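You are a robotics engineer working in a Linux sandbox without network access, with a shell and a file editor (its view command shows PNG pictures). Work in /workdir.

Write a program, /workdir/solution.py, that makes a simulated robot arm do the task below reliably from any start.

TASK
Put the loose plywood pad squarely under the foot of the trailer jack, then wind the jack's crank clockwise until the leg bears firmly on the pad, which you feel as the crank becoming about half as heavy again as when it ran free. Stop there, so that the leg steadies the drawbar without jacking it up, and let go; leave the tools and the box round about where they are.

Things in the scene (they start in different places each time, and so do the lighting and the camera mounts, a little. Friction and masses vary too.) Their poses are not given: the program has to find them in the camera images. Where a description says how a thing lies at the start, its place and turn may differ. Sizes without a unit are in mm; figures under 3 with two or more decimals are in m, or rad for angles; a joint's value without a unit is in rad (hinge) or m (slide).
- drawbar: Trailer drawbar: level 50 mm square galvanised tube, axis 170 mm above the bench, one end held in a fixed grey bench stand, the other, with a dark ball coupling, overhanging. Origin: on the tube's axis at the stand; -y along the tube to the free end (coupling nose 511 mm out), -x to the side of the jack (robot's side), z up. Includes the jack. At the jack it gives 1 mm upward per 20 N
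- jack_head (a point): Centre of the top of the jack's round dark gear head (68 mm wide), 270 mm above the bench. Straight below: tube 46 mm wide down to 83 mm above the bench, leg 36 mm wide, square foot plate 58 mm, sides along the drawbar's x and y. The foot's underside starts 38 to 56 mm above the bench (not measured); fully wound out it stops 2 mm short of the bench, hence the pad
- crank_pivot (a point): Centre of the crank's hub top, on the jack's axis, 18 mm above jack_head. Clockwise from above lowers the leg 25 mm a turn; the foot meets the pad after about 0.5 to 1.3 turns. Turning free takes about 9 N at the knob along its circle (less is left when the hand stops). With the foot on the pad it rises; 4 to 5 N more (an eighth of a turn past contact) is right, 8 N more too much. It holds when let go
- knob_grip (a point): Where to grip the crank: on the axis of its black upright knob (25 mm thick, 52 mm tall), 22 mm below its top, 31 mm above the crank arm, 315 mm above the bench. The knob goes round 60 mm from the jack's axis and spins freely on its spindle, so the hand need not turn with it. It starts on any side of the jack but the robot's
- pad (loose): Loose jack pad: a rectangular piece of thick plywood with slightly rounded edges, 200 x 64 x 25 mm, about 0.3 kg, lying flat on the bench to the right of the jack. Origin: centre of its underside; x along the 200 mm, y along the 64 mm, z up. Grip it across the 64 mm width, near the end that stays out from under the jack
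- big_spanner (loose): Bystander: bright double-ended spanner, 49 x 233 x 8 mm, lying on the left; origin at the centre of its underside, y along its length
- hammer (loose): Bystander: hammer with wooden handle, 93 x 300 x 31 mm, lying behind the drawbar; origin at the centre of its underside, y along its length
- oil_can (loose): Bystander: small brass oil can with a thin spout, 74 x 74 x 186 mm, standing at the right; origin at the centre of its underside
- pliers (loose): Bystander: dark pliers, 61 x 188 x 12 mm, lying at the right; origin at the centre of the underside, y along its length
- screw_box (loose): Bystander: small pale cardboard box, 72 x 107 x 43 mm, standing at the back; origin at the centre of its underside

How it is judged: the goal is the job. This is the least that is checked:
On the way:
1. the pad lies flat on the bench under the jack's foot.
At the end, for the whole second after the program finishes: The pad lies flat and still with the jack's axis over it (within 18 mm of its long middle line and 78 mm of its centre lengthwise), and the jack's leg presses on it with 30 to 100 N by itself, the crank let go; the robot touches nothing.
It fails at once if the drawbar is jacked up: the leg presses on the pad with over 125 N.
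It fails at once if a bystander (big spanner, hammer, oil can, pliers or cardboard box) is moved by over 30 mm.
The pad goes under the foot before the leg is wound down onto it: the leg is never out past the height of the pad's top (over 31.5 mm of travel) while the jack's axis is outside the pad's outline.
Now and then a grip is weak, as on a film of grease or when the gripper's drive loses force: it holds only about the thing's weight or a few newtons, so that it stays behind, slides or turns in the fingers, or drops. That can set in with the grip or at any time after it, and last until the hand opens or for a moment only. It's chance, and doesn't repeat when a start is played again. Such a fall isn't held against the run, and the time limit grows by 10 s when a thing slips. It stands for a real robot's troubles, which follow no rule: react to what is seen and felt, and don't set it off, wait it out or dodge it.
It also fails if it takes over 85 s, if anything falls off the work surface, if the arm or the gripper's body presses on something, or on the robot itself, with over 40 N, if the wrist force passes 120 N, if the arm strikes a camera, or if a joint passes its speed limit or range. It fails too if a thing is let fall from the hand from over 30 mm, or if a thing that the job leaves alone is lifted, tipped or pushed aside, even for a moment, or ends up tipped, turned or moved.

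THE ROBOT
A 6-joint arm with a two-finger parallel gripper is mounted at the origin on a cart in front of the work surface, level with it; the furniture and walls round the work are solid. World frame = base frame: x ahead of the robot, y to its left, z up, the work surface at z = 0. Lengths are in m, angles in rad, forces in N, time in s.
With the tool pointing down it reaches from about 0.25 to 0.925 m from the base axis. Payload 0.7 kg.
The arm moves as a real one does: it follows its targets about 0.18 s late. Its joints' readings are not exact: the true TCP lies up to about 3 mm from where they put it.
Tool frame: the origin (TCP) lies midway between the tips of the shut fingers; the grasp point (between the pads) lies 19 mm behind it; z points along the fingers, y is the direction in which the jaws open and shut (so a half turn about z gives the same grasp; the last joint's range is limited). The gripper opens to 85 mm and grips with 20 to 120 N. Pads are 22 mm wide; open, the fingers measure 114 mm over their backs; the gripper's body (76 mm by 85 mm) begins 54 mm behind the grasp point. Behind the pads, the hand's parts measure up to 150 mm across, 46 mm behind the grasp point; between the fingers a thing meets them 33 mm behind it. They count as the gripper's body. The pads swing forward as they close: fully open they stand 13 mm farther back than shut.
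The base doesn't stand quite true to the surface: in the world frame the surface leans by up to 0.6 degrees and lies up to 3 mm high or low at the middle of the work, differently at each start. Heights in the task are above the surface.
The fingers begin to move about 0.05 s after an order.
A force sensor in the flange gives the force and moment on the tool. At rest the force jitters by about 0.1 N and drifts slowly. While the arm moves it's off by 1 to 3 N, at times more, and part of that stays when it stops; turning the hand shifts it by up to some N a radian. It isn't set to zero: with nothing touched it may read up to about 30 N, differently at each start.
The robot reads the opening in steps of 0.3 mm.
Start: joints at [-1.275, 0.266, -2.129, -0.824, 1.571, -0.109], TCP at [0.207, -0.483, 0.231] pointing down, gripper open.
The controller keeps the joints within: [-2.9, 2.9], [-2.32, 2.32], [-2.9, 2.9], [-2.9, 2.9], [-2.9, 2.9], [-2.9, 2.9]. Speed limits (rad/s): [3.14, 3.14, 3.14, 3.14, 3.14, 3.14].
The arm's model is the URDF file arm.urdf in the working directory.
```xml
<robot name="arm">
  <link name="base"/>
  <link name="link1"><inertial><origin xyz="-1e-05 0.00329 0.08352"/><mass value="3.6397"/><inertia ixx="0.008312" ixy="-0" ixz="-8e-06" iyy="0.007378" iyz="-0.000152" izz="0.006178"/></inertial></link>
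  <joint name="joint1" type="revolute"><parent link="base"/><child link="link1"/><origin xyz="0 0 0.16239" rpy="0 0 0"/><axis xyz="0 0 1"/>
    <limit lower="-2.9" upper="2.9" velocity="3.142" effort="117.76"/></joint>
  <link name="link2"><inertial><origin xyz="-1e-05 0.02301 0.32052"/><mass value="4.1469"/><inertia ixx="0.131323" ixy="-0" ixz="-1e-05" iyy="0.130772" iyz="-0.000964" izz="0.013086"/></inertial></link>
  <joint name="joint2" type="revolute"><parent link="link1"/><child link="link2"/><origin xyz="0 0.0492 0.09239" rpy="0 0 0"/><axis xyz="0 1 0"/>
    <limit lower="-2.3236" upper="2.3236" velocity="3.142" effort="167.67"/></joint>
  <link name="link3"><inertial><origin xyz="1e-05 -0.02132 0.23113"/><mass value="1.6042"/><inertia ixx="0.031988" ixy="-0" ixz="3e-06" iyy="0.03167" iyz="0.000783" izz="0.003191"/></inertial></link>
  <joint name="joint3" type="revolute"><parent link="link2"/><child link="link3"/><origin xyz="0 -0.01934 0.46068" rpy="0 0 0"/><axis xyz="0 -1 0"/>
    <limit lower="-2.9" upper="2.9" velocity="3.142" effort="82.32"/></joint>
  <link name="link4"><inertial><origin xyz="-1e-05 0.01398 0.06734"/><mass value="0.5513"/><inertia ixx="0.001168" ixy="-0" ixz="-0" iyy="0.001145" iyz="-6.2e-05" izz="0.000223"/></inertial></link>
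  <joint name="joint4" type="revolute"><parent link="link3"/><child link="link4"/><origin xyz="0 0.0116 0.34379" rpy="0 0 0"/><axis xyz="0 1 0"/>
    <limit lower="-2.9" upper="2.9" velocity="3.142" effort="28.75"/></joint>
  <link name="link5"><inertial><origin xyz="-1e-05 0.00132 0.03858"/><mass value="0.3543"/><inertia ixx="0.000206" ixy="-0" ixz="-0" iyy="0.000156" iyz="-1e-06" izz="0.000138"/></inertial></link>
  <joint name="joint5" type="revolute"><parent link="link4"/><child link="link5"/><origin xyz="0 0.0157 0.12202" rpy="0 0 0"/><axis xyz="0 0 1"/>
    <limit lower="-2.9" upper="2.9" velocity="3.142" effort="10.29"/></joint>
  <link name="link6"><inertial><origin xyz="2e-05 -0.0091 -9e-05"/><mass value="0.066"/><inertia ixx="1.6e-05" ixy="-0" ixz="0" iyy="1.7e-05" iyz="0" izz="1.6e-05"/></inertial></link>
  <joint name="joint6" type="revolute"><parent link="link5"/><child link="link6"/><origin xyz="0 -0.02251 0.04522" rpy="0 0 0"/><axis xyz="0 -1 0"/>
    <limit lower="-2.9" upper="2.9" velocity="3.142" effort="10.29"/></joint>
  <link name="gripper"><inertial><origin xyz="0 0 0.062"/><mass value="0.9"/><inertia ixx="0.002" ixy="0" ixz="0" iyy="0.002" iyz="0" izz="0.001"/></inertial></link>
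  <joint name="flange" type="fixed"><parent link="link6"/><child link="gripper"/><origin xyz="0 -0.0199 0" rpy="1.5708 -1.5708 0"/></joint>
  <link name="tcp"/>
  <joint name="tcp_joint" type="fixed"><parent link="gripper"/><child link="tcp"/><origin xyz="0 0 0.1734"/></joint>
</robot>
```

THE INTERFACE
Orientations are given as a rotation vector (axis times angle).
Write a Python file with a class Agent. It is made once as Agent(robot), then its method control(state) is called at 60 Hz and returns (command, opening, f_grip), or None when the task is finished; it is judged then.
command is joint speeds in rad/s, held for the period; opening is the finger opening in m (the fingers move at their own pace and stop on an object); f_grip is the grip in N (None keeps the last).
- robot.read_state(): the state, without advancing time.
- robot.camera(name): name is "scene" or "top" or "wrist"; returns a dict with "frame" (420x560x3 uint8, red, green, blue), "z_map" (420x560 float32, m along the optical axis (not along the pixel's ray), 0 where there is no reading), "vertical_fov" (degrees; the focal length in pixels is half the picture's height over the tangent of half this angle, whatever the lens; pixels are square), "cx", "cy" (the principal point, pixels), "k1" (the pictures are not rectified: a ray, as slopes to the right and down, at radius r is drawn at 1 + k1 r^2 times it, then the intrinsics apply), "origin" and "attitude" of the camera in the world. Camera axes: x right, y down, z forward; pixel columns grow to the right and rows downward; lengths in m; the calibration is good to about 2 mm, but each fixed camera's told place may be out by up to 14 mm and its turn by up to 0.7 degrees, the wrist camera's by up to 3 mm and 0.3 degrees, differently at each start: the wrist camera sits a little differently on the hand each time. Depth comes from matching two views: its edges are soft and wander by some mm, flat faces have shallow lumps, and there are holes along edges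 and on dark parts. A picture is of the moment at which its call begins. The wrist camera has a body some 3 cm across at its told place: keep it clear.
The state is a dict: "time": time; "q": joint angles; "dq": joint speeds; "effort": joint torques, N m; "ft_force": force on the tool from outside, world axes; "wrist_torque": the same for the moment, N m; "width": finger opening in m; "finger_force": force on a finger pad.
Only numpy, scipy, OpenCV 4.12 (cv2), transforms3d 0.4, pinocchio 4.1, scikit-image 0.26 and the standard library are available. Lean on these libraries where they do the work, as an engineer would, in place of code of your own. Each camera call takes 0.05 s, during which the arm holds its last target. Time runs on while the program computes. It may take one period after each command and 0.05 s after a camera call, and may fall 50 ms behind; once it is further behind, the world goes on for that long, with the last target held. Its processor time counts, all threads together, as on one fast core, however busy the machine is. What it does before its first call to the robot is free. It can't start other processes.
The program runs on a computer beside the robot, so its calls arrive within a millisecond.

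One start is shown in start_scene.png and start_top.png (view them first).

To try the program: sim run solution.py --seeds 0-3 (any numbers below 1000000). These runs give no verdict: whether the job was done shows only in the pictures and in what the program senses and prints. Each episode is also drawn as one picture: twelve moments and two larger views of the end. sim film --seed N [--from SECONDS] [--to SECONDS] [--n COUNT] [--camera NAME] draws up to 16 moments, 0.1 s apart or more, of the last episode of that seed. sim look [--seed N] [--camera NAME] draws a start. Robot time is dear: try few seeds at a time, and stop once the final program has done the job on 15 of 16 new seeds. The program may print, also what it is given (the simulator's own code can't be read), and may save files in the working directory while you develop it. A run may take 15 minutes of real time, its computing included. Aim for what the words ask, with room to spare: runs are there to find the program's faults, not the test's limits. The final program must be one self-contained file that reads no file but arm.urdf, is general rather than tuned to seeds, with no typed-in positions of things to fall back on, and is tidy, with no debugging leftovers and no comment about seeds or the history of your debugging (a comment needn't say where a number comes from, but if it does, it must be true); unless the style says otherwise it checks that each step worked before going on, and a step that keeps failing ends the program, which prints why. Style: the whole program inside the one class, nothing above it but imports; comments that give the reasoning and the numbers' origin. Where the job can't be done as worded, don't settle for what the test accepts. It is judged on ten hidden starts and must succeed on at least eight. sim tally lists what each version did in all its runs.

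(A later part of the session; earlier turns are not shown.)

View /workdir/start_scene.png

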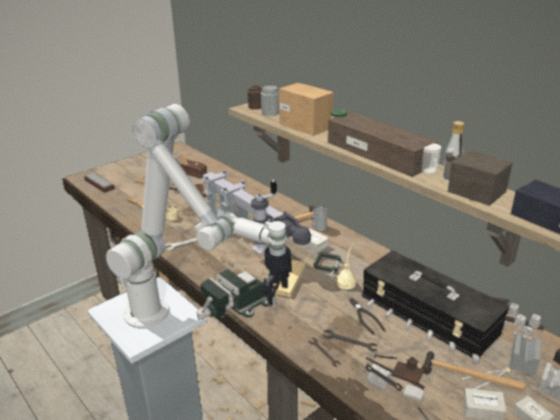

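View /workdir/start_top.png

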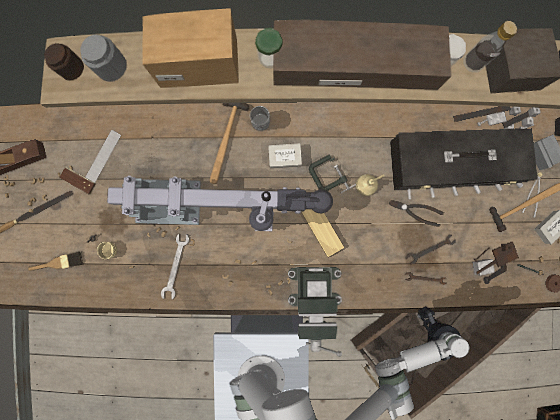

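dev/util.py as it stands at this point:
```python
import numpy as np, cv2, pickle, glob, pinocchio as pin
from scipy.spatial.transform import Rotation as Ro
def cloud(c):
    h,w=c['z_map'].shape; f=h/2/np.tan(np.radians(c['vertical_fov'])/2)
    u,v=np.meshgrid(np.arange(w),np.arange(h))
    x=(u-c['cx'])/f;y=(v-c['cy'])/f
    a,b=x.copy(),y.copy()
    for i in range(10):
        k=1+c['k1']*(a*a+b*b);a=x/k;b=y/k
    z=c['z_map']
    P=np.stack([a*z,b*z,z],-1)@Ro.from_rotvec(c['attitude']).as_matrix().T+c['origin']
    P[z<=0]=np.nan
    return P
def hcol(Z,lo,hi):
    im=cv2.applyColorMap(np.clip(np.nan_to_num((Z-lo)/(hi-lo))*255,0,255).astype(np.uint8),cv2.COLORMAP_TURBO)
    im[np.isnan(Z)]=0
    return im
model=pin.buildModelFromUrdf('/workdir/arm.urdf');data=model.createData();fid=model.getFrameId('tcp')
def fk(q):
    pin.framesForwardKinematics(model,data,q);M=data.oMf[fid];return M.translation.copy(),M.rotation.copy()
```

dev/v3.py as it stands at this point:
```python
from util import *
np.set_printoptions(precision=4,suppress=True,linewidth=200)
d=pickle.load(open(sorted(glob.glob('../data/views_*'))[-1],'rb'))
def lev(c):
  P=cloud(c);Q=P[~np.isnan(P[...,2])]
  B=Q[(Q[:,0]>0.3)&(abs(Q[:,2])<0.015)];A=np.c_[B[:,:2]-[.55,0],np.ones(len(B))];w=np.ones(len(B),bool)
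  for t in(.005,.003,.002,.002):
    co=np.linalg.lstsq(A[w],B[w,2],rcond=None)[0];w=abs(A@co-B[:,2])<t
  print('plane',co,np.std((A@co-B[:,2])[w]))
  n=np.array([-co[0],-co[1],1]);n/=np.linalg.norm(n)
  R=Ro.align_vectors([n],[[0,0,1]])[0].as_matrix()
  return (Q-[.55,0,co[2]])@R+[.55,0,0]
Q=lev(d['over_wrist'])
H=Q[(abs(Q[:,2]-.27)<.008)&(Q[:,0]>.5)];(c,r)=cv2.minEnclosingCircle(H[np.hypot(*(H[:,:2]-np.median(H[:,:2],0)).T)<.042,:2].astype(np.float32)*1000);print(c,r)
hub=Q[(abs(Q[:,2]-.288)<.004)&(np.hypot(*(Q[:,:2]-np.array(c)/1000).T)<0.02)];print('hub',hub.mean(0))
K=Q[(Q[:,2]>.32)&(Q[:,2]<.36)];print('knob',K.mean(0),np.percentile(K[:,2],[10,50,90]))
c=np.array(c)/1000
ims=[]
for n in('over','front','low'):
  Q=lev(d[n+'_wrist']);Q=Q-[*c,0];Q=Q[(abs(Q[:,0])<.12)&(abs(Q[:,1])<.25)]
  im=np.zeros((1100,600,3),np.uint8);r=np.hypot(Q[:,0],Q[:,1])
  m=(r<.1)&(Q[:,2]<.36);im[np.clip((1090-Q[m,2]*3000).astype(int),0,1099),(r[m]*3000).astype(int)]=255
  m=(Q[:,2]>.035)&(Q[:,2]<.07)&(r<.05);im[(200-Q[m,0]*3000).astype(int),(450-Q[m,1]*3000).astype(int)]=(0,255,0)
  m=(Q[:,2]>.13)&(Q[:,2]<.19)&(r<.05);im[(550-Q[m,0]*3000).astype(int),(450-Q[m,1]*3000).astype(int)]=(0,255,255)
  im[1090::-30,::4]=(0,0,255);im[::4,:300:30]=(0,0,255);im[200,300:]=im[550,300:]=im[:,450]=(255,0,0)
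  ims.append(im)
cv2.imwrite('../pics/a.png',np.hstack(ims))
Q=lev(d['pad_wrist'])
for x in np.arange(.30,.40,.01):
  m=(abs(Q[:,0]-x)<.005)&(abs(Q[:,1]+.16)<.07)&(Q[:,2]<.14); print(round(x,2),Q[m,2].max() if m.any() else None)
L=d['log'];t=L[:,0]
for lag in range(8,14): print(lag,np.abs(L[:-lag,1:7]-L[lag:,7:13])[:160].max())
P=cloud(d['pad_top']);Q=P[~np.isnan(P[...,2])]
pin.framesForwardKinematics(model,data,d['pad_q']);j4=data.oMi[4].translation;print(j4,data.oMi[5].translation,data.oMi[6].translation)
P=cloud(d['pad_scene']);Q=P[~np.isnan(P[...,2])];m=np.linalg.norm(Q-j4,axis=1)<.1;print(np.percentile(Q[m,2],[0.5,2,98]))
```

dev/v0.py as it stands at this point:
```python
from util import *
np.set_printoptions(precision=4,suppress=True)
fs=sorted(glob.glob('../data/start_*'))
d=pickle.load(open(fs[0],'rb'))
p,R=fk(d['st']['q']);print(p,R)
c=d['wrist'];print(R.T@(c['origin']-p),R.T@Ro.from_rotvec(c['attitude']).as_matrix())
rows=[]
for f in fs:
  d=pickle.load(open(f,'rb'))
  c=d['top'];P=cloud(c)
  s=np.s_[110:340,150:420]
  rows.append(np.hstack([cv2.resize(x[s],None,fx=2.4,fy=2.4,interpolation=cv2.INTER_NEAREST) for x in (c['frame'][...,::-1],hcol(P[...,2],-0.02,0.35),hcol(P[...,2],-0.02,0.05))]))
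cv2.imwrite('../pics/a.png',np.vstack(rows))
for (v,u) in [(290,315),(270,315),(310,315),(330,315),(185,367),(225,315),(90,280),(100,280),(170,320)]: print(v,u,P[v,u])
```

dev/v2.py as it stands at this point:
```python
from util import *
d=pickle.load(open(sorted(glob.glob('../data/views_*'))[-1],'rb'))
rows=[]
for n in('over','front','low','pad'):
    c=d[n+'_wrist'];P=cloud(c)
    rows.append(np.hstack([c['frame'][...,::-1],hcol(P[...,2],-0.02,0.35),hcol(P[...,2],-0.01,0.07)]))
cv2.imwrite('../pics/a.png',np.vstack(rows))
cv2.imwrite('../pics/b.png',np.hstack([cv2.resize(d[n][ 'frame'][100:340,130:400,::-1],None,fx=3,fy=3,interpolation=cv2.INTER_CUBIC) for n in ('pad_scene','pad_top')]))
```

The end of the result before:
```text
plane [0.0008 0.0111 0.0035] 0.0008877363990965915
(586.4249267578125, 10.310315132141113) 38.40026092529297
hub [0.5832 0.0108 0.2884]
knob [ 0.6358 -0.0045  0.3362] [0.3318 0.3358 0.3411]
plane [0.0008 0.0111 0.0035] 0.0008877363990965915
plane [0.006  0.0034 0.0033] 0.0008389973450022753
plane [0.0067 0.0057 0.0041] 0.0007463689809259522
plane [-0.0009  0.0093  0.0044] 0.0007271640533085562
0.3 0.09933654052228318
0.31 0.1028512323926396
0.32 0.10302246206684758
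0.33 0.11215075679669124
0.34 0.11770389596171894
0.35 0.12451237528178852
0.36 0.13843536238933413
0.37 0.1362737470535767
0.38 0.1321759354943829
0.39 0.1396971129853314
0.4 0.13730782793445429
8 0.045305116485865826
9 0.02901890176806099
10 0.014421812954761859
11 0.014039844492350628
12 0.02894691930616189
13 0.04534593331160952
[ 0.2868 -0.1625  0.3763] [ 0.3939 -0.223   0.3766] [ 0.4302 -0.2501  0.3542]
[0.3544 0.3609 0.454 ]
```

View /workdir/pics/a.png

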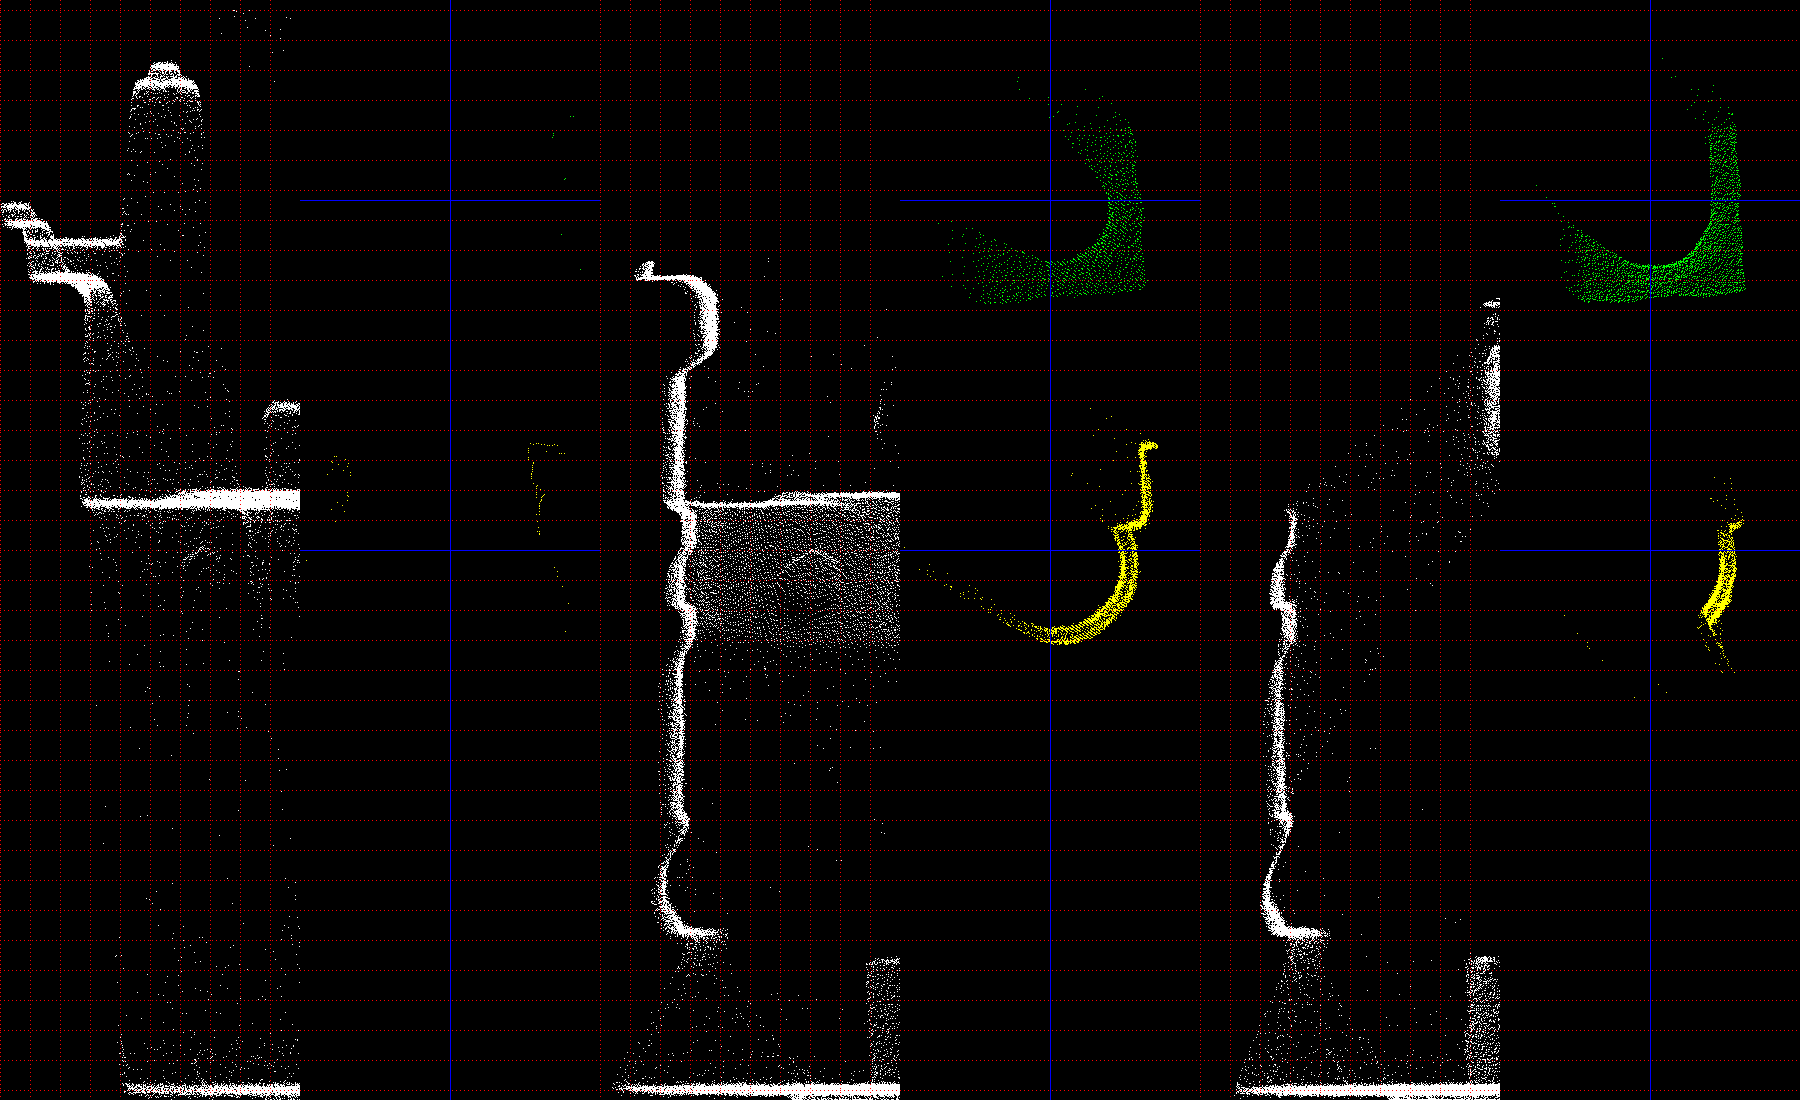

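```bash
cd /workdir/dev; cat > v4.py <<'E'
exec(open('v3.py').read().split("Q=lev(d['over")[0])
ims=[]
for n in ('pad_wrist','top'):
  Q=lev(d[n]) if n!='top' else cloud(d[n]).reshape(-1,3)-[0,0,.012]
  m=(abs(Q[:,1]+.16)<.07)&(Q[:,0]>.1)&(Q[:,0]<.45)&(Q[:,2]>-.01)&(Q[:,2]<.16)
  im=np.zeros((520,1060,3),np.uint8)
  for p in Q[m]: cv2.circle(im,(int((p[0]-.1)*3000),int(485-p[2]*3000)),0 if n!='top' else 1,(255,255,255),-1)
  im[485::-30,::4]=(0,0,255);im[::4,::30]=(0,0,255);im[:,::300]=(0,255,0);ims.append(im)
pin.framesForwardKinematics(model,data,d['pad_q']);M=data.oMi[4]
Q=cloud(d['pad_top']).reshape(-1,3)-[0,0,.012];Q=Q[np.linalg.norm(Q-M.translation,axis=1)<.22];L=(Q-M.translation)@M.rotation
im=np.zeros((520,1060,3),np.uint8)
for p,q in zip(L,Q):
  cv2.circle(im,(int(300+p[2]*2000),int(260-p[1]*2000)),2,tuple(map(int,hcol(np.array([[q[2]-M.translation[2]]]),0,.06)[0,0])),-1)
im[::20,::4]=255;im[::4,::20]=255;im[260]=im[:,300]=(0,255,0);ims.append(im)
cv2.imwrite('../pics/a.png',np.vstack(ims))
E
python3 v4.py
```

View /workdir/pics/a.png

```text
plane [-0.0009  0.0093  0.0044] 0.0007271640533085562
```

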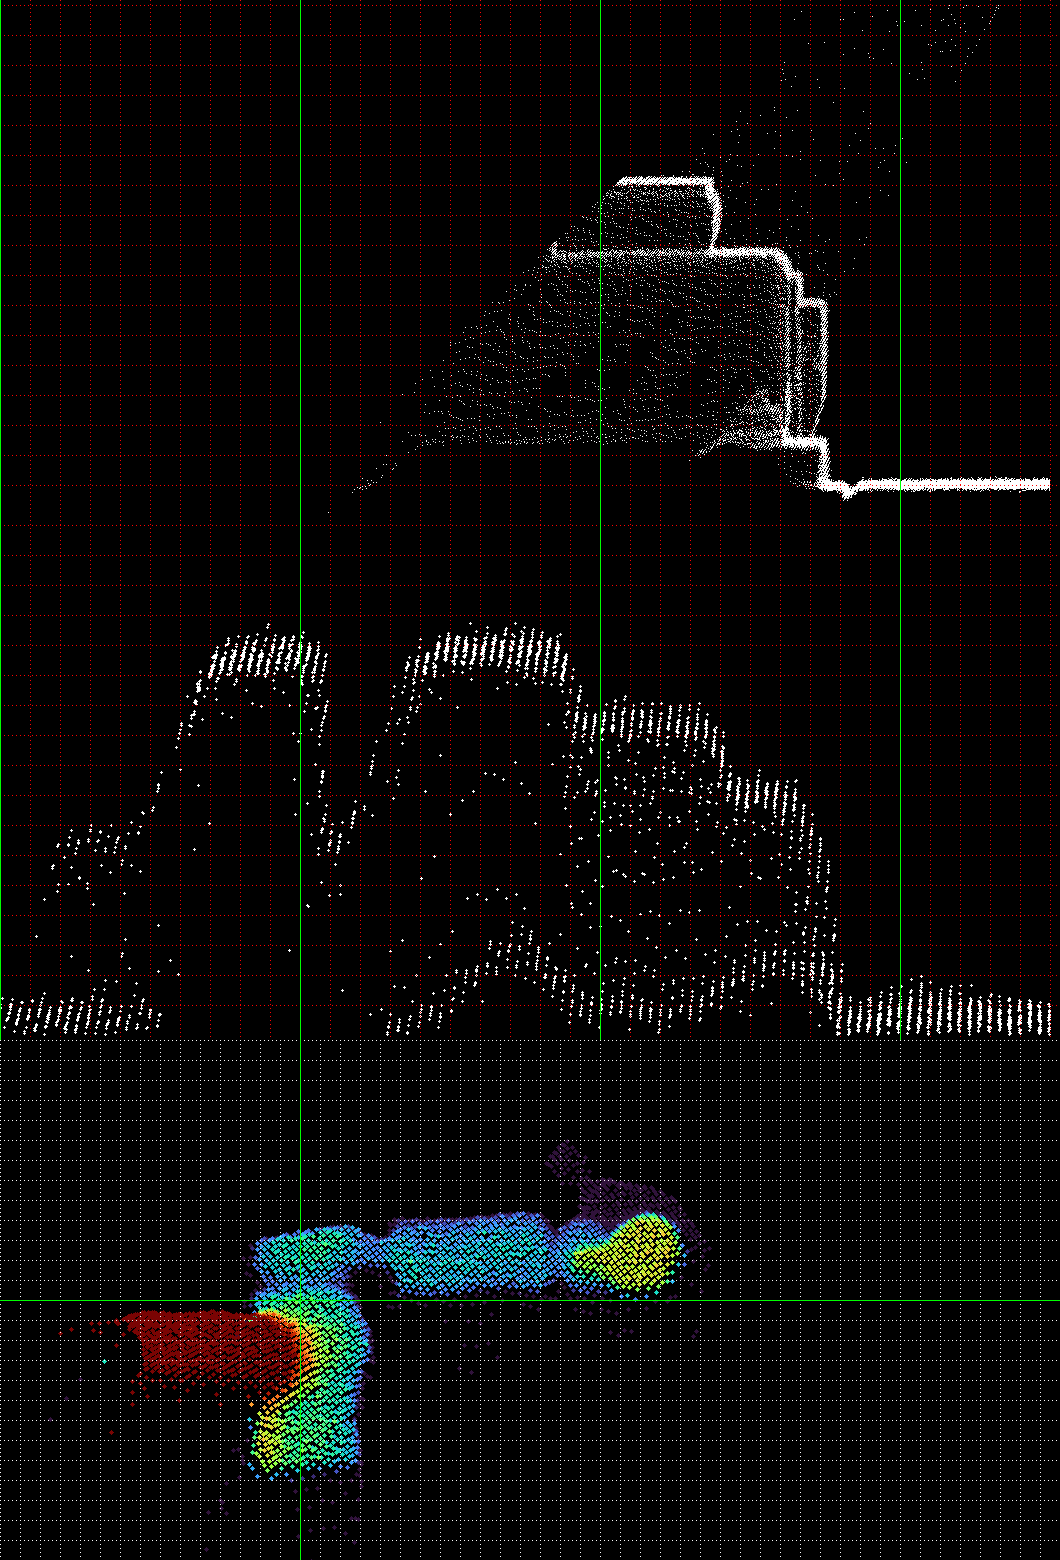

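```bash
cd /workdir; cat > solution.py <<'E'
import cv2
import numpy as np
import pinocchio as pin
from scipy import ndimage
from scipy.interpolate import PchipInterpolator
from scipy.optimize import least_squares
from scipy.spatial.transform import Rotation
from skimage.graph import MCP_Geometric


class Agent:
    """Slides the pad under the jack's foot, then winds the leg down onto it by feel."""

    class Failed(Exception):
        """A step did not work; the message says why."""

    DT = 1 / 60
    LAG = 0.18

    PAD_LENGTH, PAD_WIDTH, PAD_TOP = 0.200, 0.064, 0.025
    HEAD_RADIUS, HEAD_TOP = 0.034, 0.270
    BAR_TOP = 0.195
    CRANK_RADIUS, KNOB_WIDTH, KNOB_GRIP, KNOB_TOP = 0.060, 0.025, 0.315, 0.337
    LEAD = 0.025 / (2 * np.pi)
    BAR_STIFFNESS = 20e3
    OPEN = 0.085
    GRASP_DEPTH = 0.019
    FOOT_THICKNESS = 0.005

    TRAVEL = 0.37
    TILT = np.radians(8)
    STANDOFF = 0.130
    CARRY_LIFT = 0.0055
    SIDEWAYS = -np.pi / 2

    HAND = (
        (0.015, ((0, 0.043, 0.014), (0, -0.043, 0.014))),
        (0.030, ((-0.006, 0.055, 0.020), (-0.006, -0.055, 0.020))),
        (0.064, ((0.005, 0.018, 0.025), (0.005, -0.018, 0.025),
                 (-0.021, 0.018, 0.025), (-0.021, -0.018, 0.025))),
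        (0.130, ((0.067, -0.015, 0.017),)),
    )
    CELL = 0.002
    MAP_ORIGIN, MAP_SIZE = np.array([0.2, -0.7]), np.array([0.65, 1.2])

    def __init__(self, robot):
        self.robot = robot
        self.model = pin.buildModelFromUrdf("arm.urdf")
        self.data = self.model.createData()
        self.tcp = self.model.getFrameId("tcp")
        self.rays = {}
        self.state = None
        self.target = None
        self.opening, self.grip = self.OPEN, 40.0
        self.script = self.job()

    def control(self, state):
        self.state = state
        if self.target is None:
            self.target = state["q"].copy()
        try:
            goal = next(self.script)
        except StopIteration:
            return None
        except self.Failed as why:
            self.say(f"giving up: {why}")
            return None
        speed = (goal - self.target) / self.DT
        self.target = goal
        return speed, self.opening, self.grip

    def say(self, text):
        print(f"{self.state['time']:5.1f} s  {text}")

    # ------------------------------------------------------------------ the job

    def job(self):
        yield from self.survey()
        yield from self.repeat("placing the pad", self.place_pad, 4)
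        yield from self.wind_down()

    def repeat(self, name, step, tries):
        for _ in range(tries):
            try:
                return (yield from step())
            except self.Failed as why:
                self.say(f"{name}: {why}")
                yield from self.withdraw()
        raise self.Failed(f"{name} failed {tries} times")

    def withdraw(self):
        self.opening = self.OPEN
        yield from self.wait(0.7)
        position, rotation = self.pose(self.target)
        yield from self.move([*position[:2], max(position[2], self.TRAVEL)], rotation, guard=False)

    def survey(self):
        top, _ = self.look("top")
        rough_jack = self.find_jack(top)
        rough_pad = self.find_pad(top[top[:, 1] < rough_jack[1]], coarse=True)
        position, rotation = self.pose(self.target)
        yield from self.follow([
            ([*position[:2], self.TRAVEL], rotation),
            ([rough_jack[0] - 0.02, rough_jack[1] - 0.02, self.TRAVEL + 0.02], self.hand(0))])
        yield from self.wait(0.3)
        points, self.bench = self.look("wrist")
        self.jack = self.find_jack(points, rough_jack)
        self.bar_yaw = self.find_bar_yaw(points)
        shift = self.jack - rough_jack
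        self.pad = rough_pad + [*shift, 0]
        self.clutter = [self.without_pad(top + [*shift, 0], self.pad),
                        self.without_pad(points, self.pad)]
        self.fields = None
        self.say(f"jack at {self.jack.round(3)}, drawbar turned {np.degrees(self.bar_yaw):.1f} deg,"
                 f" pad near {self.pad.round(3)}")

    def place_pad(self):
        along = self.unit(self.pad[2])
        yield from self.move([*(self.pad[:2] - 0.03 * along), self.TRAVEL], self.hand(self.pad[2]))
        yield from self.wait(0.3)
        points, _ = self.look("wrist")
        self.pad = self.find_pad(points)
        if self.fields is None:
            self.map_clutter(np.vstack(self.clutter + [self.without_pad(points, self.pad)]))
        yield from self.grip_pad()
        yield from self.carry_pad()
        yield from self.check_pad()

    def grip_pad(self):
        spot, _ = self.choose_grip()
        yield from self.follow([self.pad_hand(spot, self.TRAVEL, self.bench),
                                self.pad_hand(spot, 0.11, self.bench)])
        yield from self.wait(0.3)
        points, plane = self.look("wrist")
        self.pad = self.find_pad(points)
        spot, self.overhang = self.choose_grip()
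        self.floor = self.bench.copy()
        self.floor[2] += (plane - self.bench) @ [*spot[:2], 1]
        yield from self.follow([self.pad_hand(spot, 0.06, self.floor),
                                self.pad_hand(spot, 0, self.floor)], speed=0.12)
        yield from self.wait(0.2)
        self.spot = spot
        self.opening, self.grip = self.PAD_WIDTH - 0.02, 100.0
        yield from self.wait(0.8)
        if not self.holding(self.PAD_WIDTH):
            raise self.Failed(f"the fingers shut to {self.state['width'] * 1e3:.0f} mm")

    def carry_pad(self):
        along = self.unit(self.bar_yaw)
        goal = np.array([*(self.jack - self.STANDOFF * along), self.bar_yaw])
        route = self.plan(self.spot, goal)
        lift = self.CARRY_LIFT
        yield from self.move(*self.pad_hand(self.spot, lift, self.floor), speed=0.02)
        try:
            yield from self.follow([self.pad_hand(spot, lift, self.floor) for spot in route],
                                   speed=0.12, turn=0.6, held=self.PAD_WIDTH)
        finally:
            self.pad = self.pad_in_hand()
        yield from self.wait(0.3)
        points, _ = self.look("wrist", self.floor + [0, 0, lift])
        seen = self.find_pad(points)
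        self.say(f"in hand {(seen - self.pad).round(4)}")
        self.pad = seen
        _, aside, twist = self.pad_error(self.pad, self.jack)
        if abs(aside) < 0.010 and abs(twist) < 0.05:
            goal[:2] += aside * self.unit(self.bar_yaw + np.pi / 2)
            yield from self.move(*self.pad_hand(goal, lift, self.floor), speed=0.03)
            yield from self.wait(0.3)
        yield from self.set_down()
        yield from self.withdraw()

    def set_down(self):
        position, rotation = self.pose(self.target)
        hanging = self.state["ft_force"][2]
        for drop in np.arange(0, self.CARRY_LIFT + 0.004, 0.005 * self.DT):
            if self.state["ft_force"][2] - hanging > 4.0:
                position = position - [0, 0, max(drop - 0.005 * self.LAG, 0)]
                yield from self.move(position, rotation, guard=False)
                self.say(f"touch at {drop:.4f}")
                return
            yield self.solve(position - [0, 0, drop], rotation, self.target)

    def check_pad(self):
        yield from self.move([*(self.jack + [-0.095, 0.035]), self.TRAVEL], self.hand(self.SIDEWAYS))
        yield from self.wait(0.3)
        points, _ = self.look("wrist")
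        jack = self.find_jack(points, self.jack)
        self.pad = self.find_pad(points)
        ahead, aside, twist = self.pad_error(self.pad, jack)
        report = (f"jack's axis {ahead * 1e3:.0f} mm along and {aside * 1e3:.1f} mm across the pad,"
                  f" pad turned {np.degrees(twist):.1f} deg")
        if abs(ahead) > 0.066 or abs(aside) > 0.005 or abs(twist) > 0.08:
            raise self.Failed(report)
        self.gap = self.find_gap(points, jack)
        self.say(f"pad in place: {report}, foot {self.gap * 1e3:.1f} mm above it")

    def see_crank(self):
        yield from self.move([*(self.jack + [0.015, 0.06]), self.TRAVEL + 0.01], self.hand(self.SIDEWAYS))
        yield from self.wait(0.4)
        points, plane = self.look("wrist")
        jack = self.find_jack(points, self.jack)
        radius = np.linalg.norm(points[:, :2] - jack, axis=1)
        knob = points[(abs(radius - self.CRANK_RADIUS) < 0.02) & (abs(points[:, 2] - self.KNOB_TOP) < 0.012)]
        if len(knob) < 100:
            raise self.Failed("the knob is not to be seen")
        dx, dy = knob[:, :2].mean(axis=0) - jack
        head = points[(radius < 0.028) & (abs(points[:, 2] - self.HEAD_TOP - 0.002) < 0.007), 2]
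        self.say(f"knob r {np.hypot(dx, dy):.4f} ang {np.degrees(np.arctan2(dy, dx)):.1f} head {np.median(head):.5f}")
        return self.world(jack, self.KNOB_GRIP - self.GRASP_DEPTH + 0.002, plane), np.arctan2(dy, dx), np.median(head)

    def wind_down(self):
        centre, angle, height = yield from self.see_crank()
        rotation = self.hand(self.SIDEWAYS)
        knob = centre + [*(self.CRANK_RADIUS * self.unit(angle)), 0]
        self.opening = 0.055
        yield from self.follow([([*knob[:2], self.TRAVEL], rotation), (knob, rotation)], speed=0.12)
        yield from self.wait(0.5)
        zero = yield from self.mean_force(0.3)
        self.opening, self.grip = 0.0, 60.0
        for _ in range(80):
            centre = centre + 3e-4 * self.DT * (self.state["ft_force"] - zero)
            yield self.solve(centre + [*(self.CRANK_RADIUS * self.unit(angle)), 0], rotation, self.target)
        self.trace = []
        turned, rate, radius, z = 0.0, 0.0, self.CRANK_RADIUS, 0.0
        end = self.gap / self.LEAD + np.radians(40)
        while turned < end:
            rate = min(rate + 1.5 * self.DT, 0.6)
            turned += rate * self.DT
            force = self.state["ft_force"] - zero
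            here = self.pose(self.state["q"])[0] - centre
            out = here[:2] / np.linalg.norm(here[:2])
            load = force[1] * out[0] - force[0] * out[1]
            radius += 3e-4 * self.DT * (force[:2] @ out)
            z += 3e-4 * self.DT * force[2]
            self.trace.append([self.state["time"], turned, load, force[:2] @ out, force[2], radius, z, *here,
                               self.state["width"], self.state["finger_force"], *self.state["wrist_torque"]])
            if load > 17.5 and turned > 1:
                break
            yield self.solve(centre + [*(radius * self.unit(angle - turned)), z], rotation, self.target)
        yield from self.wait(0.6)
        self.opening = 0.055
        yield from self.wait(0.8)
        self.say(f"zero shift {(self.state['ft_force'] - zero).round(1)} turned {np.degrees(turned):.0f}")
        position, _ = self.pose(self.target)
        yield from self.move([*position[:2], self.TRAVEL], rotation)
        self.opening = self.OPEN
        _, _, after = yield from self.see_crank()
        self.say(f"leg force {(after - height) * self.BAR_STIFFNESS:.0f} N")

    # ------------------------------------------------------------------ planning

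    def pad_hand(self, spot, lift, plane):
        rotation = self.hand(spot[2], self.TILT)
        grasp = self.world(spot[:2], 0, plane) + [0, 0, self.GRASP_DEPTH + 0.001 + lift]
        return grasp + self.GRASP_DEPTH * rotation[:, 2], rotation

    def pad_in_hand(self):
        position, rotation = self.pose(self.state["q"])
        yaw = np.arctan2(rotation[1, 0], rotation[0, 0])
        grasp = position - self.GRASP_DEPTH * rotation[:, 2]
        return np.array([*(grasp[:2] + self.overhang * self.unit(yaw)), yaw])

    def pad_error(self, pad, jack):
        ahead, aside = self.local(jack[None], pad[:2], pad[2])[0]
        return ahead, aside, pad[2] - self.bar_yaw

    def without_pad(self, points, pad):
        inside = abs(self.local(points, pad[:2], pad[2])) < [self.PAD_LENGTH / 2 + 0.012, self.PAD_WIDTH / 2 + 0.012]
        return points[~(inside.all(axis=1) & (points[:, 2] < 0.04))]

    def map_clutter(self, points):
        def field(chosen):
            return ndimage.distance_transform_edt(~self.raster(points[chosen], self.CELL)) * self.CELL

        self.fields = [field(points[:, 2] > level) for level, _ in self.HAND[1:]]
        under_jack = np.linalg.norm(points[:, :2] - self.jack, axis=1) < 0.06
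        self.fields.insert(0, field((points[:, 2] > self.HAND[0][0]) & (points[:, 2] < 0.11) & ~under_jack))

    def clearance(self, spots, overhang=None):
        outlines = [list(circles) for _, circles in self.HAND]
        if overhang is not None:
            outlines[0] += [(overhang + x, y, 0.008) for x in np.linspace(-0.092, 0.092, 7) for y in (-0.024, 0.024)]
        cos, sin = np.cos(spots[..., 2]), np.sin(spots[..., 2])
        least = np.full(cos.shape, np.inf)
        for field, circles in zip(self.fields, outlines):
            for x, y, radius in circles:
                cells = [(spots[..., 0] + x * cos - y * sin - self.MAP_ORIGIN[0]) / self.CELL,
                         (spots[..., 1] + x * sin + y * cos - self.MAP_ORIGIN[1]) / self.CELL]
                least = np.minimum(least, ndimage.map_coordinates(field, cells, order=0, mode="nearest") - radius)
        return least

    def choose_grip(self):
        overhangs = np.arange(0.085, 0.03, -0.002)
        spots = self.pad - np.outer(overhangs, [*self.unit(self.pad[2]), 0])
        room = self.clearance(spots)
        best = np.argmax(np.minimum(room, 0.010))
        if room[best] < 0.003:
            raise self.Failed("there is no room for the hand at the pad")
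        self.say(f"grip {overhangs[best]:.3f} room {room[best]:.3f} pad {self.pad.round(4)}")
        return spots[best], overhangs[best]

    def plan(self, start, goal):
        step = np.array([0.005, 0.005, 0.07])
        margin = np.array([0.06, 0.04, 0.6])
        below = np.ceil((start - np.minimum(start, goal) + margin) / step).astype(int)
        above = np.ceil((np.maximum(start, goal) - start + margin) / step).astype(int)
        spots = start + step * np.stack(np.meshgrid(*map(np.arange, -below, above + 1), indexing="ij"), axis=-1)
        room = self.clearance(spots, self.overhang)
        cost = 1 + (0.02 / np.maximum(room, 0.001)) ** 3
        cost[np.hypot(spots[..., 0], spots[..., 1]) < np.hypot(*goal[:2]) - 0.01] = 1e4
        search = MCP_Geometric(cost)
        end = tuple(below + np.round((goal - start) / step).astype(int))
        search.find_costs([tuple(below)], [end])
        route = np.vstack([spots[tuple(np.transpose(search.traceback(end)))], goal])
        route = ndimage.gaussian_filter1d(np.pad(route, ((6, 6), (0, 0)), "edge"), 2, axis=0, truncate=3, mode="nearest")
        room = self.clearance(route, self.overhang).min()
        self.say(f"route room {room:.3f}")
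        self.route = route
        if room < 0.001:
            raise self.Failed("there is no free way to the jack")
        return route

    # ------------------------------------------------------------------ seeing

    def look(self, name, plane=None):
        shot = self.robot.camera(name)
        depth = shot["z_map"]
        if name not in self.rays:
            rows, columns = depth.shape
            focal = rows / 2 / np.tan(np.radians(shot["vertical_fov"]) / 2)
            lens = np.array([[focal, 0, shot["cx"]], [0, focal, shot["cy"]], [0, 0, 1]])
            pixels = np.indices((columns, rows)).T.reshape(-1, 1, 2).astype(float)
            slopes = cv2.undistortPoints(pixels, lens, np.array([shot["k1"], 0, 0, 0]))
            self.rays[name] = np.dstack([slopes.reshape(rows, columns, 2), np.ones_like(depth)])
        depth = cv2.medianBlur(depth, 3)
        spread = cv2.morphologyEx(depth, cv2.MORPH_GRADIENT, np.ones((3, 3), np.uint8))
        good = (depth > 0) & (spread < 0.02 * depth)
        points = self.rays[name][good] * depth[good, None] @ Rotation.from_rotvec(shot["attitude"]).as_matrix().T
        points += shot["origin"]
        points = points[((points[:, :2] > self.MAP_ORIGIN) & (points[:, :2] < self.MAP_ORIGIN + self.MAP_SIZE)).all(axis=1)]
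        points = points[points[:, 2] < self.KNOB_TOP + 0.025]
        if plane is None:
            plane = self.fit_bench(points)
        height = points[:, 2] - points[:, :2] @ plane[:2] - plane[2]
        return np.column_stack([points[:, :2] + np.outer(height, plane[:2]), height]), plane

    def fit_bench(self, points):
        low = points[abs(points[:, 2]) < 0.04][::7]
        if len(low) < 500:
            raise self.Failed("the bench is not to be seen")
        terms = np.column_stack([low[:, :2], np.ones(len(low))])
        plane = np.array([0, 0, np.percentile(low[:, 2], 30)])
        for band in (0.012, 0.008, 0.005, 0.003, 0.003):
            near = abs(terms @ plane - low[:, 2]) < band
            plane = np.linalg.lstsq(terms[near], low[near, 2], rcond=None)[0]
        return plane

    def raster(self, points, cell):
        image = np.zeros(np.ceil(self.MAP_SIZE / cell).astype(int) + 1, bool)
        image[self.cells(points, cell)] = True
        return image

    def cells(self, points, cell):
        return tuple(np.round(np.clip(points[:, :2] - self.MAP_ORIGIN, 0, self.MAP_SIZE) / cell).astype(int).T)

    def largest_patch(self, points, what):
        cell = 0.004
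        image = cv2.morphologyEx(self.raster(points, cell).astype(np.uint8), cv2.MORPH_CLOSE, np.ones((3, 3), np.uint8))
        core = cv2.morphologyEx(image, cv2.MORPH_OPEN, cv2.getStructuringElement(cv2.MORPH_ELLIPSE, (11, 11)))
        labels, count = ndimage.label(core)
        if count == 0:
            raise self.Failed(f"the {what} is not to be seen")
        patch = labels == 1 + np.argmax(np.bincount(labels.ravel())[1:])
        return points[ndimage.binary_dilation(patch, iterations=2)[self.cells(points, cell)]]

    def find_jack(self, points, guess=None):
        head = points[(points[:, 2] > self.HEAD_TOP - 0.015) & (points[:, 2] < self.HEAD_TOP + 0.03)]
        if guess is None:
            return self.largest_patch(head, "jack")[:, :2].mean(axis=0)
        centre = guess
        for reach in (0.07, 0.05):
            near = np.linalg.norm(head[:, :2] - centre, axis=1) < reach
            if near.sum() < 500:
                raise self.Failed("the jack's head is not where expected")
            centre = np.median(head[near, :2], axis=0)
        for _ in range(2):
            offsets = head[:, :2] - centre
            offsets = offsets[np.linalg.norm(offsets, axis=1) < self.HEAD_RADIUS + 0.01]
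            sector = np.degrees(np.arctan2(offsets[:, 1], offsets[:, 0])).astype(int) // 5 + 36
            rim = centre + offsets[np.ravel(ndimage.maximum_position(
                np.linalg.norm(offsets, axis=1), sector, np.unique(sector)))]
            fit = least_squares(lambda c: np.linalg.norm(rim - c[:2], axis=1) - c[2],
                                [*centre, self.HEAD_RADIUS], loss="cauchy", f_scale=0.0007).x
            centre = fit[:2]
        if abs(fit[2] - self.HEAD_RADIUS) > 0.004:
            raise self.Failed(f"the jack's head measures {fit[2] * 2e3:.0f} mm across")
        return centre

    def strip(self, points):
        points = points[::1 + len(points) // 4000, :2]
        yaw = 0.0
        for span in (np.pi / 2, 0.06, 0.006):
            yaws = yaw + np.linspace(-span, span, 41)
            edges = np.percentile(points @ self.unit(yaws + np.pi / 2), [1, 99], axis=0)
            best = np.argmin(edges[1] - edges[0])
            yaw = yaws[best]
        return yaw, edges[:, best], np.percentile(points @ self.unit(yaw), [0.3, 99.7])

    def find_bar_yaw(self, points):
        left = points[:, 1] - self.jack[1]
        tube = points[(abs(points[:, 2] - self.BAR_TOP) < 0.005) & (left > 0.045) & (left < 0.19)]
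        if len(tube) < 500:
            raise self.Failed("the drawbar is not to be seen")
        yaw, _, _ = self.strip(tube)
        return yaw % np.pi - np.pi / 2

    def find_pad(self, points, coarse=False):
        band = 0.011 if coarse else 0.006
        yaw, sides, ends = self.strip(self.largest_patch(points[abs(points[:, 2] - self.PAD_TOP) < band], "pad"))
        width, length = sides[1] - sides[0], ends[1] - ends[0]
        if abs(width - self.PAD_WIDTH) > 2 * band or not 0.08 < length < self.PAD_LENGTH + 0.025:
            raise self.Failed(f"what should be the pad measures {length * 1e3:.0f} by {width * 1e3:.0f} mm")
        centre = (ends[0] + self.PAD_LENGTH / 2) * self.unit(yaw) + sides.mean() * self.unit(yaw + np.pi / 2)
        return np.array([*centre, yaw])

    def find_gap(self, points, jack):
        local = self.local(points, jack, self.bar_yaw)
        plate = (abs(local).max(axis=1) < 0.027) & (np.linalg.norm(local, axis=1) > 0.023)
        foot = points[plate & (points[:, 2] > 0.035) & (points[:, 2] < 0.07), 2]
        pad = points[(abs(local - [-0.055, 0]).max(axis=1) < 0.02) & (abs(points[:, 2] - self.PAD_TOP) < 0.006), 2]
        if min(len(foot), len(pad)) < 20:
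            raise self.Failed("the jack's foot is not to be seen")
        return np.median(foot) - self.FOOT_THICKNESS - np.median(pad)

    # ------------------------------------------------------------------ geometry

    @staticmethod
    def unit(angle):
        return np.array([np.cos(angle), np.sin(angle)])

    def local(self, points, origin, yaw):
        return (points[:, :2] - origin) @ self.unit(np.array([yaw, yaw + np.pi / 2]))

    @staticmethod
    def world(place, height, plane):
        return np.array([*(place - height * plane[:2]), plane @ [*place, 1] + height])

    @staticmethod
    def hand(yaw, tilt=0.0):
        return Rotation.from_euler("ZYX", [yaw, -tilt, np.pi]).as_matrix()

    # ------------------------------------------------------------------ moving

    def pose(self, q):
        pin.framesForwardKinematics(self.model, self.data, q)
        frame = self.data.oMf[self.tcp]
        return frame.translation.copy(), frame.rotation.copy()

    def solve(self, position, rotation, q):
        for _ in range(20):
            here, turned = self.pose(q)
            error = np.concatenate([position - here, pin.log3(rotation @ turned.T)])
            if abs(error).max() < 1e-6:
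                if (abs(q) < self.model.upperPositionLimit - 0.01).all():
                    return q
                break
            jacobian = pin.computeFrameJacobian(self.model, self.data, q, self.tcp, pin.LOCAL_WORLD_ALIGNED)
            q = q + np.linalg.solve(jacobian, error)
        raise self.Failed(f"the arm cannot reach {np.round(position, 3)}")

    def move(self, position, rotation, **options):
        yield from self.follow([(position, rotation)], **options)

    def follow(self, poses, speed=0.3, turn=1.2, guard=True, held=None):
        joints, clock = [self.target], [0.0]
        here, turned = self.pose(self.target)
        for position, rotation in poses:
            shift, twist = position - here, pin.log3(rotation @ turned.T)
            pieces = int(max(np.linalg.norm(shift) / 0.015, np.linalg.norm(twist) / 0.08)) + 1
            for share in np.arange(1, pieces + 1) / pieces:
                q = self.solve(here + share * shift, pin.exp3(share * twist) @ turned, joints[-1])
                clock.append(clock[-1] + 1e-6 + max(np.linalg.norm(shift) / pieces / speed, abs(q - joints[-1]).max() / turn))
                joints.append(q)
            here, turned = np.asarray(position), rotation
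        ticks = int((clock[-1] + 0.3) / self.DT)
        progress = (1 - np.cos(np.pi * np.arange(ticks + 1) / ticks)) / 2
        path = ndimage.uniform_filter1d(np.pad(PchipInterpolator(clock, joints)(progress * clock[-1]),
                                               ((3, 3), (0, 0)), "edge"), 7, axis=0, mode="nearest")
        rest = self.tool_force()
        for tick, q in enumerate(path):
            if guard and np.linalg.norm(self.tool_force() - rest) > 15:
                yield from path[max(tick - 25, 0):tick][::-1]
                raise self.Failed("the hand met something")
            if held and not self.holding(held):
                raise self.Failed("it slipped out of the fingers")
            yield q

    def wait(self, seconds):
        for _ in range(round(seconds / self.DT)):
            yield self.target

    def mean_force(self, seconds):
        readings = []
        for q in self.wait(seconds):
            readings.append(self.state["ft_force"])
            yield q
        return np.mean(readings, axis=0)

    def tool_force(self):
        return self.pose(self.state["q"])[1].T @ self.state["ft_force"]

    def holding(self, width):
        return abs(self.state["width"] - width) < 0.005
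E
cat > dev/tail.py <<'E'


import pickle as _pk, time as _t
_Base = Agent
class _Rob:
    def __init__(s, r, a): s.r=r; s.a=a
    def camera(s, n):
        c=s.r.camera(n); s.a._shots.append((s.a.state['time'],n,c,s.a.state['q'].copy())); return c
    def read_state(s): return s.r.read_state()
class Agent(_Base):
    def __init__(s, robot):
        s._shots=[]; s._log=[]; s._said=[]
        super().__init__(_Rob(robot,s))
    def say(s,t): s._said.append((s.state['time'],t)); super().say(t)
    def control(s, st):
        r=super().control(st)
        s._log.append(np.r_[st['time'],s.target,st['q'],st['ft_force'],st['wrist_torque'],st['width'],st['finger_force'],s.opening,st['effort']])
        if r is None:
            n='/workdir/data/run_%d_%03d.pkl'%(_t.time(),int(abs(s._log[0][13])*1e4)%1000);print(n)
            _pk.dump(dict(shots=s._shots,log=np.array(s._log),said=s._said,**{k:getattr(s,k,None) for k in('trace','route','fields','gap','jack','bar_yaw','traces')}),open(n,'wb'))
        return r
E
cat > dev/go.sh <<'E'
cd /workdir; cat solution.py dev/tail.py > dev/logged.py; sim run dev/logged.py --seeds $1
E
cat > dev/off.py <<'E'
import sys,os,time; os.chdir('/workdir'); sys.path[:0]=['/workdir','/workdir/dev']
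from util import *
from solution import Agent
np.set_printoptions(precision=4,suppress=True,linewidth=200)
class Rb:
    def camera(s,n): return s.c
def mk():
    r=Rb();a=Agent(r);a.state={'time':0};return r,a
E
cat > dev/t1.py <<'E'
from off import *
for f in sorted(glob.glob('data/start_*')):
    r,a=mk();r.c=pickle.load(open(f,'rb'))['top'];t=time.time();P,pl=a.look('top');j=a.find_jack(P);p=a.find_pad(P[P[:,1]<j[1]],True);print(j,p,round(time.time()-t,2))
    a.jack=j;a.bar_yaw=a.find_bar_yaw(P[:].repeat(2,0));a.pad=p;a.map_clutter(a.without_pad(P,p));s,a.overhang=a.choose_grip();t=time.time()
    try: R=a.plan(s,np.r_[j-a.STANDOFF*a.unit(a.bar_yaw),a.bar_yaw]);print('   ',a.bar_yaw,time.time()-t,R[:,2].min(),R[:,2].max())
    except a.Failed as e: print(e)
d=pickle.load(open(glob.glob('data/views_*')[0],'rb'));r,a=mk()
for n in('over','over2'):
    r.c=d[n+'_wrist'];P,pl=a.look('wrist');a.jack=a.find_jack(P,np.array([.6,0]));print(a.jack,a.find_bar_yaw(P),a.find_pad(P),pl)
    rad=np.linalg.norm(P[:,:2]-a.jack,axis=1);print(np.median(P[(rad<.028)&(abs(P[:,2]-.272)<.007),2])*1e3)
r.c=d['pad_wrist'];P,pl=a.look('wrist');print(a.find_pad(P))
E
python3 dev/t1.py
```

```text
[0.5894 0.1061] [ 0.4957 -0.1707 -0.0545] 0.09
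  0.0 s  grip 0.081 room 0.011 pad [ 0.4957 -0.1707 -0.0545]
  0.0 s  route room 0.011
    0.18407963267948957 0.0630040168762207 -0.05453981633974482 0.22530490995043004
[0.5889 0.0083] [ 0.5086 -0.3189  0.3433] 0.07
  0.0 s  grip 0.085 room 0.055 pad [ 0.5086 -0.3189  0.3433]
  0.0 s  route room 0.017
    0.08423981633974487 0.08644604682922363 0.06325926535897931 0.7631039916491542
[0.5485 0.0745] [ 0.4947 -0.334   0.1049] 0.06
  0.0 s  grip 0.085 room 0.034 pad [ 0.4947 -0.334   0.1049]
  0.0 s  route room 0.021
    0.07853981633974483 0.0526275634765625 0.07853981633974484 0.6647845426299197
[0.5793 0.0033] [ 0.5153 -0.2273  0.1151] 0.07
  0.0 s  grip 0.085 room 0.015 pad [ 0.5153 -0.2273  0.1151]
  0.0 s  route room 0.015
    0.0908398163397448 0.045545101165771484 0.09083981633974482 0.32513981633974487
[0.5499 0.0722] [ 0.4979 -0.3027 -0.5893] 0.07
  0.0 s  grip 0.085 room 0.036 pad [ 0.4979 -0.3027 -0.5893]
  0.0 s  route room 0.021
    -0.10097963267948962 0.08375263214111328 -0.9391632570081334 -0.1009759480300044
[0.4966 0.1115] [ 0.4889 -0.1628  0.2779] 0.07
  0.0 s  grip 0.077 room 0.011 pad [ 0.4889 -0.1628  0.2779]
  0.0 s  route room 0.011
    -0.07943981633974473 0.0850982666015625 -0.07943981633974473 0.2778592653589793
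[0.5355 0.0913] [ 0.5155 -0.2406  0.3307] 0.07
  0.0 s  grip 0.085 room 0.025 pad [ 0.5155 -0.2406  0.3307]
  0.0 s  route room 0.014
    0.055739816339744896 0.07953977584838867 0.05065926535897931 0.4706592653589794
[0.5522 0.1058] [ 0.5295 -0.3022 -0.2083] 0.08
  0.0 s  grip 0.085 room 0.053 pad [ 0.5295 -0.3022 -0.2083]
  0.0 s  route room 0.011
    -0.011700000000000044 0.0762486457824707 -0.8383194490192347 -0.011248615362453031
[0.5663 0.0785] [ 0.5312 -0.3284 -0.5846] 0.06
  0.0 s  grip 0.085 room 0.069 pad [ 0.5312 -0.3284 -0.5846]
  0.0 s  route room 0.020
    0.09593981633974491 0.07793879508972168 -0.9345787143782138 0.09599866990027309
[0.5854 0.0443] [ 0.5372 -0.2134  0.0159] 0.06
  0.0 s  grip 0.085 room 0.029 pad [ 0.5372 -0.2134  0.0159]
  0.0 s  route room 0.015
    0.1585796326794897 0.03669166564941406 0.0159 0.15857963267948974
[0.5077 0.0237] [ 0.4925 -0.245  -0.027 ] 0.06
  0.0 s  grip 0.085 room 0.012 pad [ 0.4925 -0.245  -0.027 ]
  0.0 s  route room 0.012
    -0.12407963267948974 0.04470562934875488 -0.7270000000000002 -0.027000000000000003
[0.4922 0.0659] [ 0.4772 -0.2718  0.2872] 0.06
  0.0 s  grip 0.085 room 0.018 pad [ 0.4772 -0.2718  0.2872]
  0.0 s  route room 0.014
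    -0.059039816339744755 0.06997489929199219 -0.6228407346410209 0.2871592653589793
[0.5828 0.0111] 0.06683981633974478 [ 0.5061 -0.3178  0.3555] [0.0013 0.011  0.0028]
270.6385164122215
[0.5829 0.0111] 0.068939816339745 [ 0.5065 -0.3175  0.3537] [0.0013 0.011  0.0028]
270.65951738470284
[ 0.5064 -0.3201  0.3636]
```

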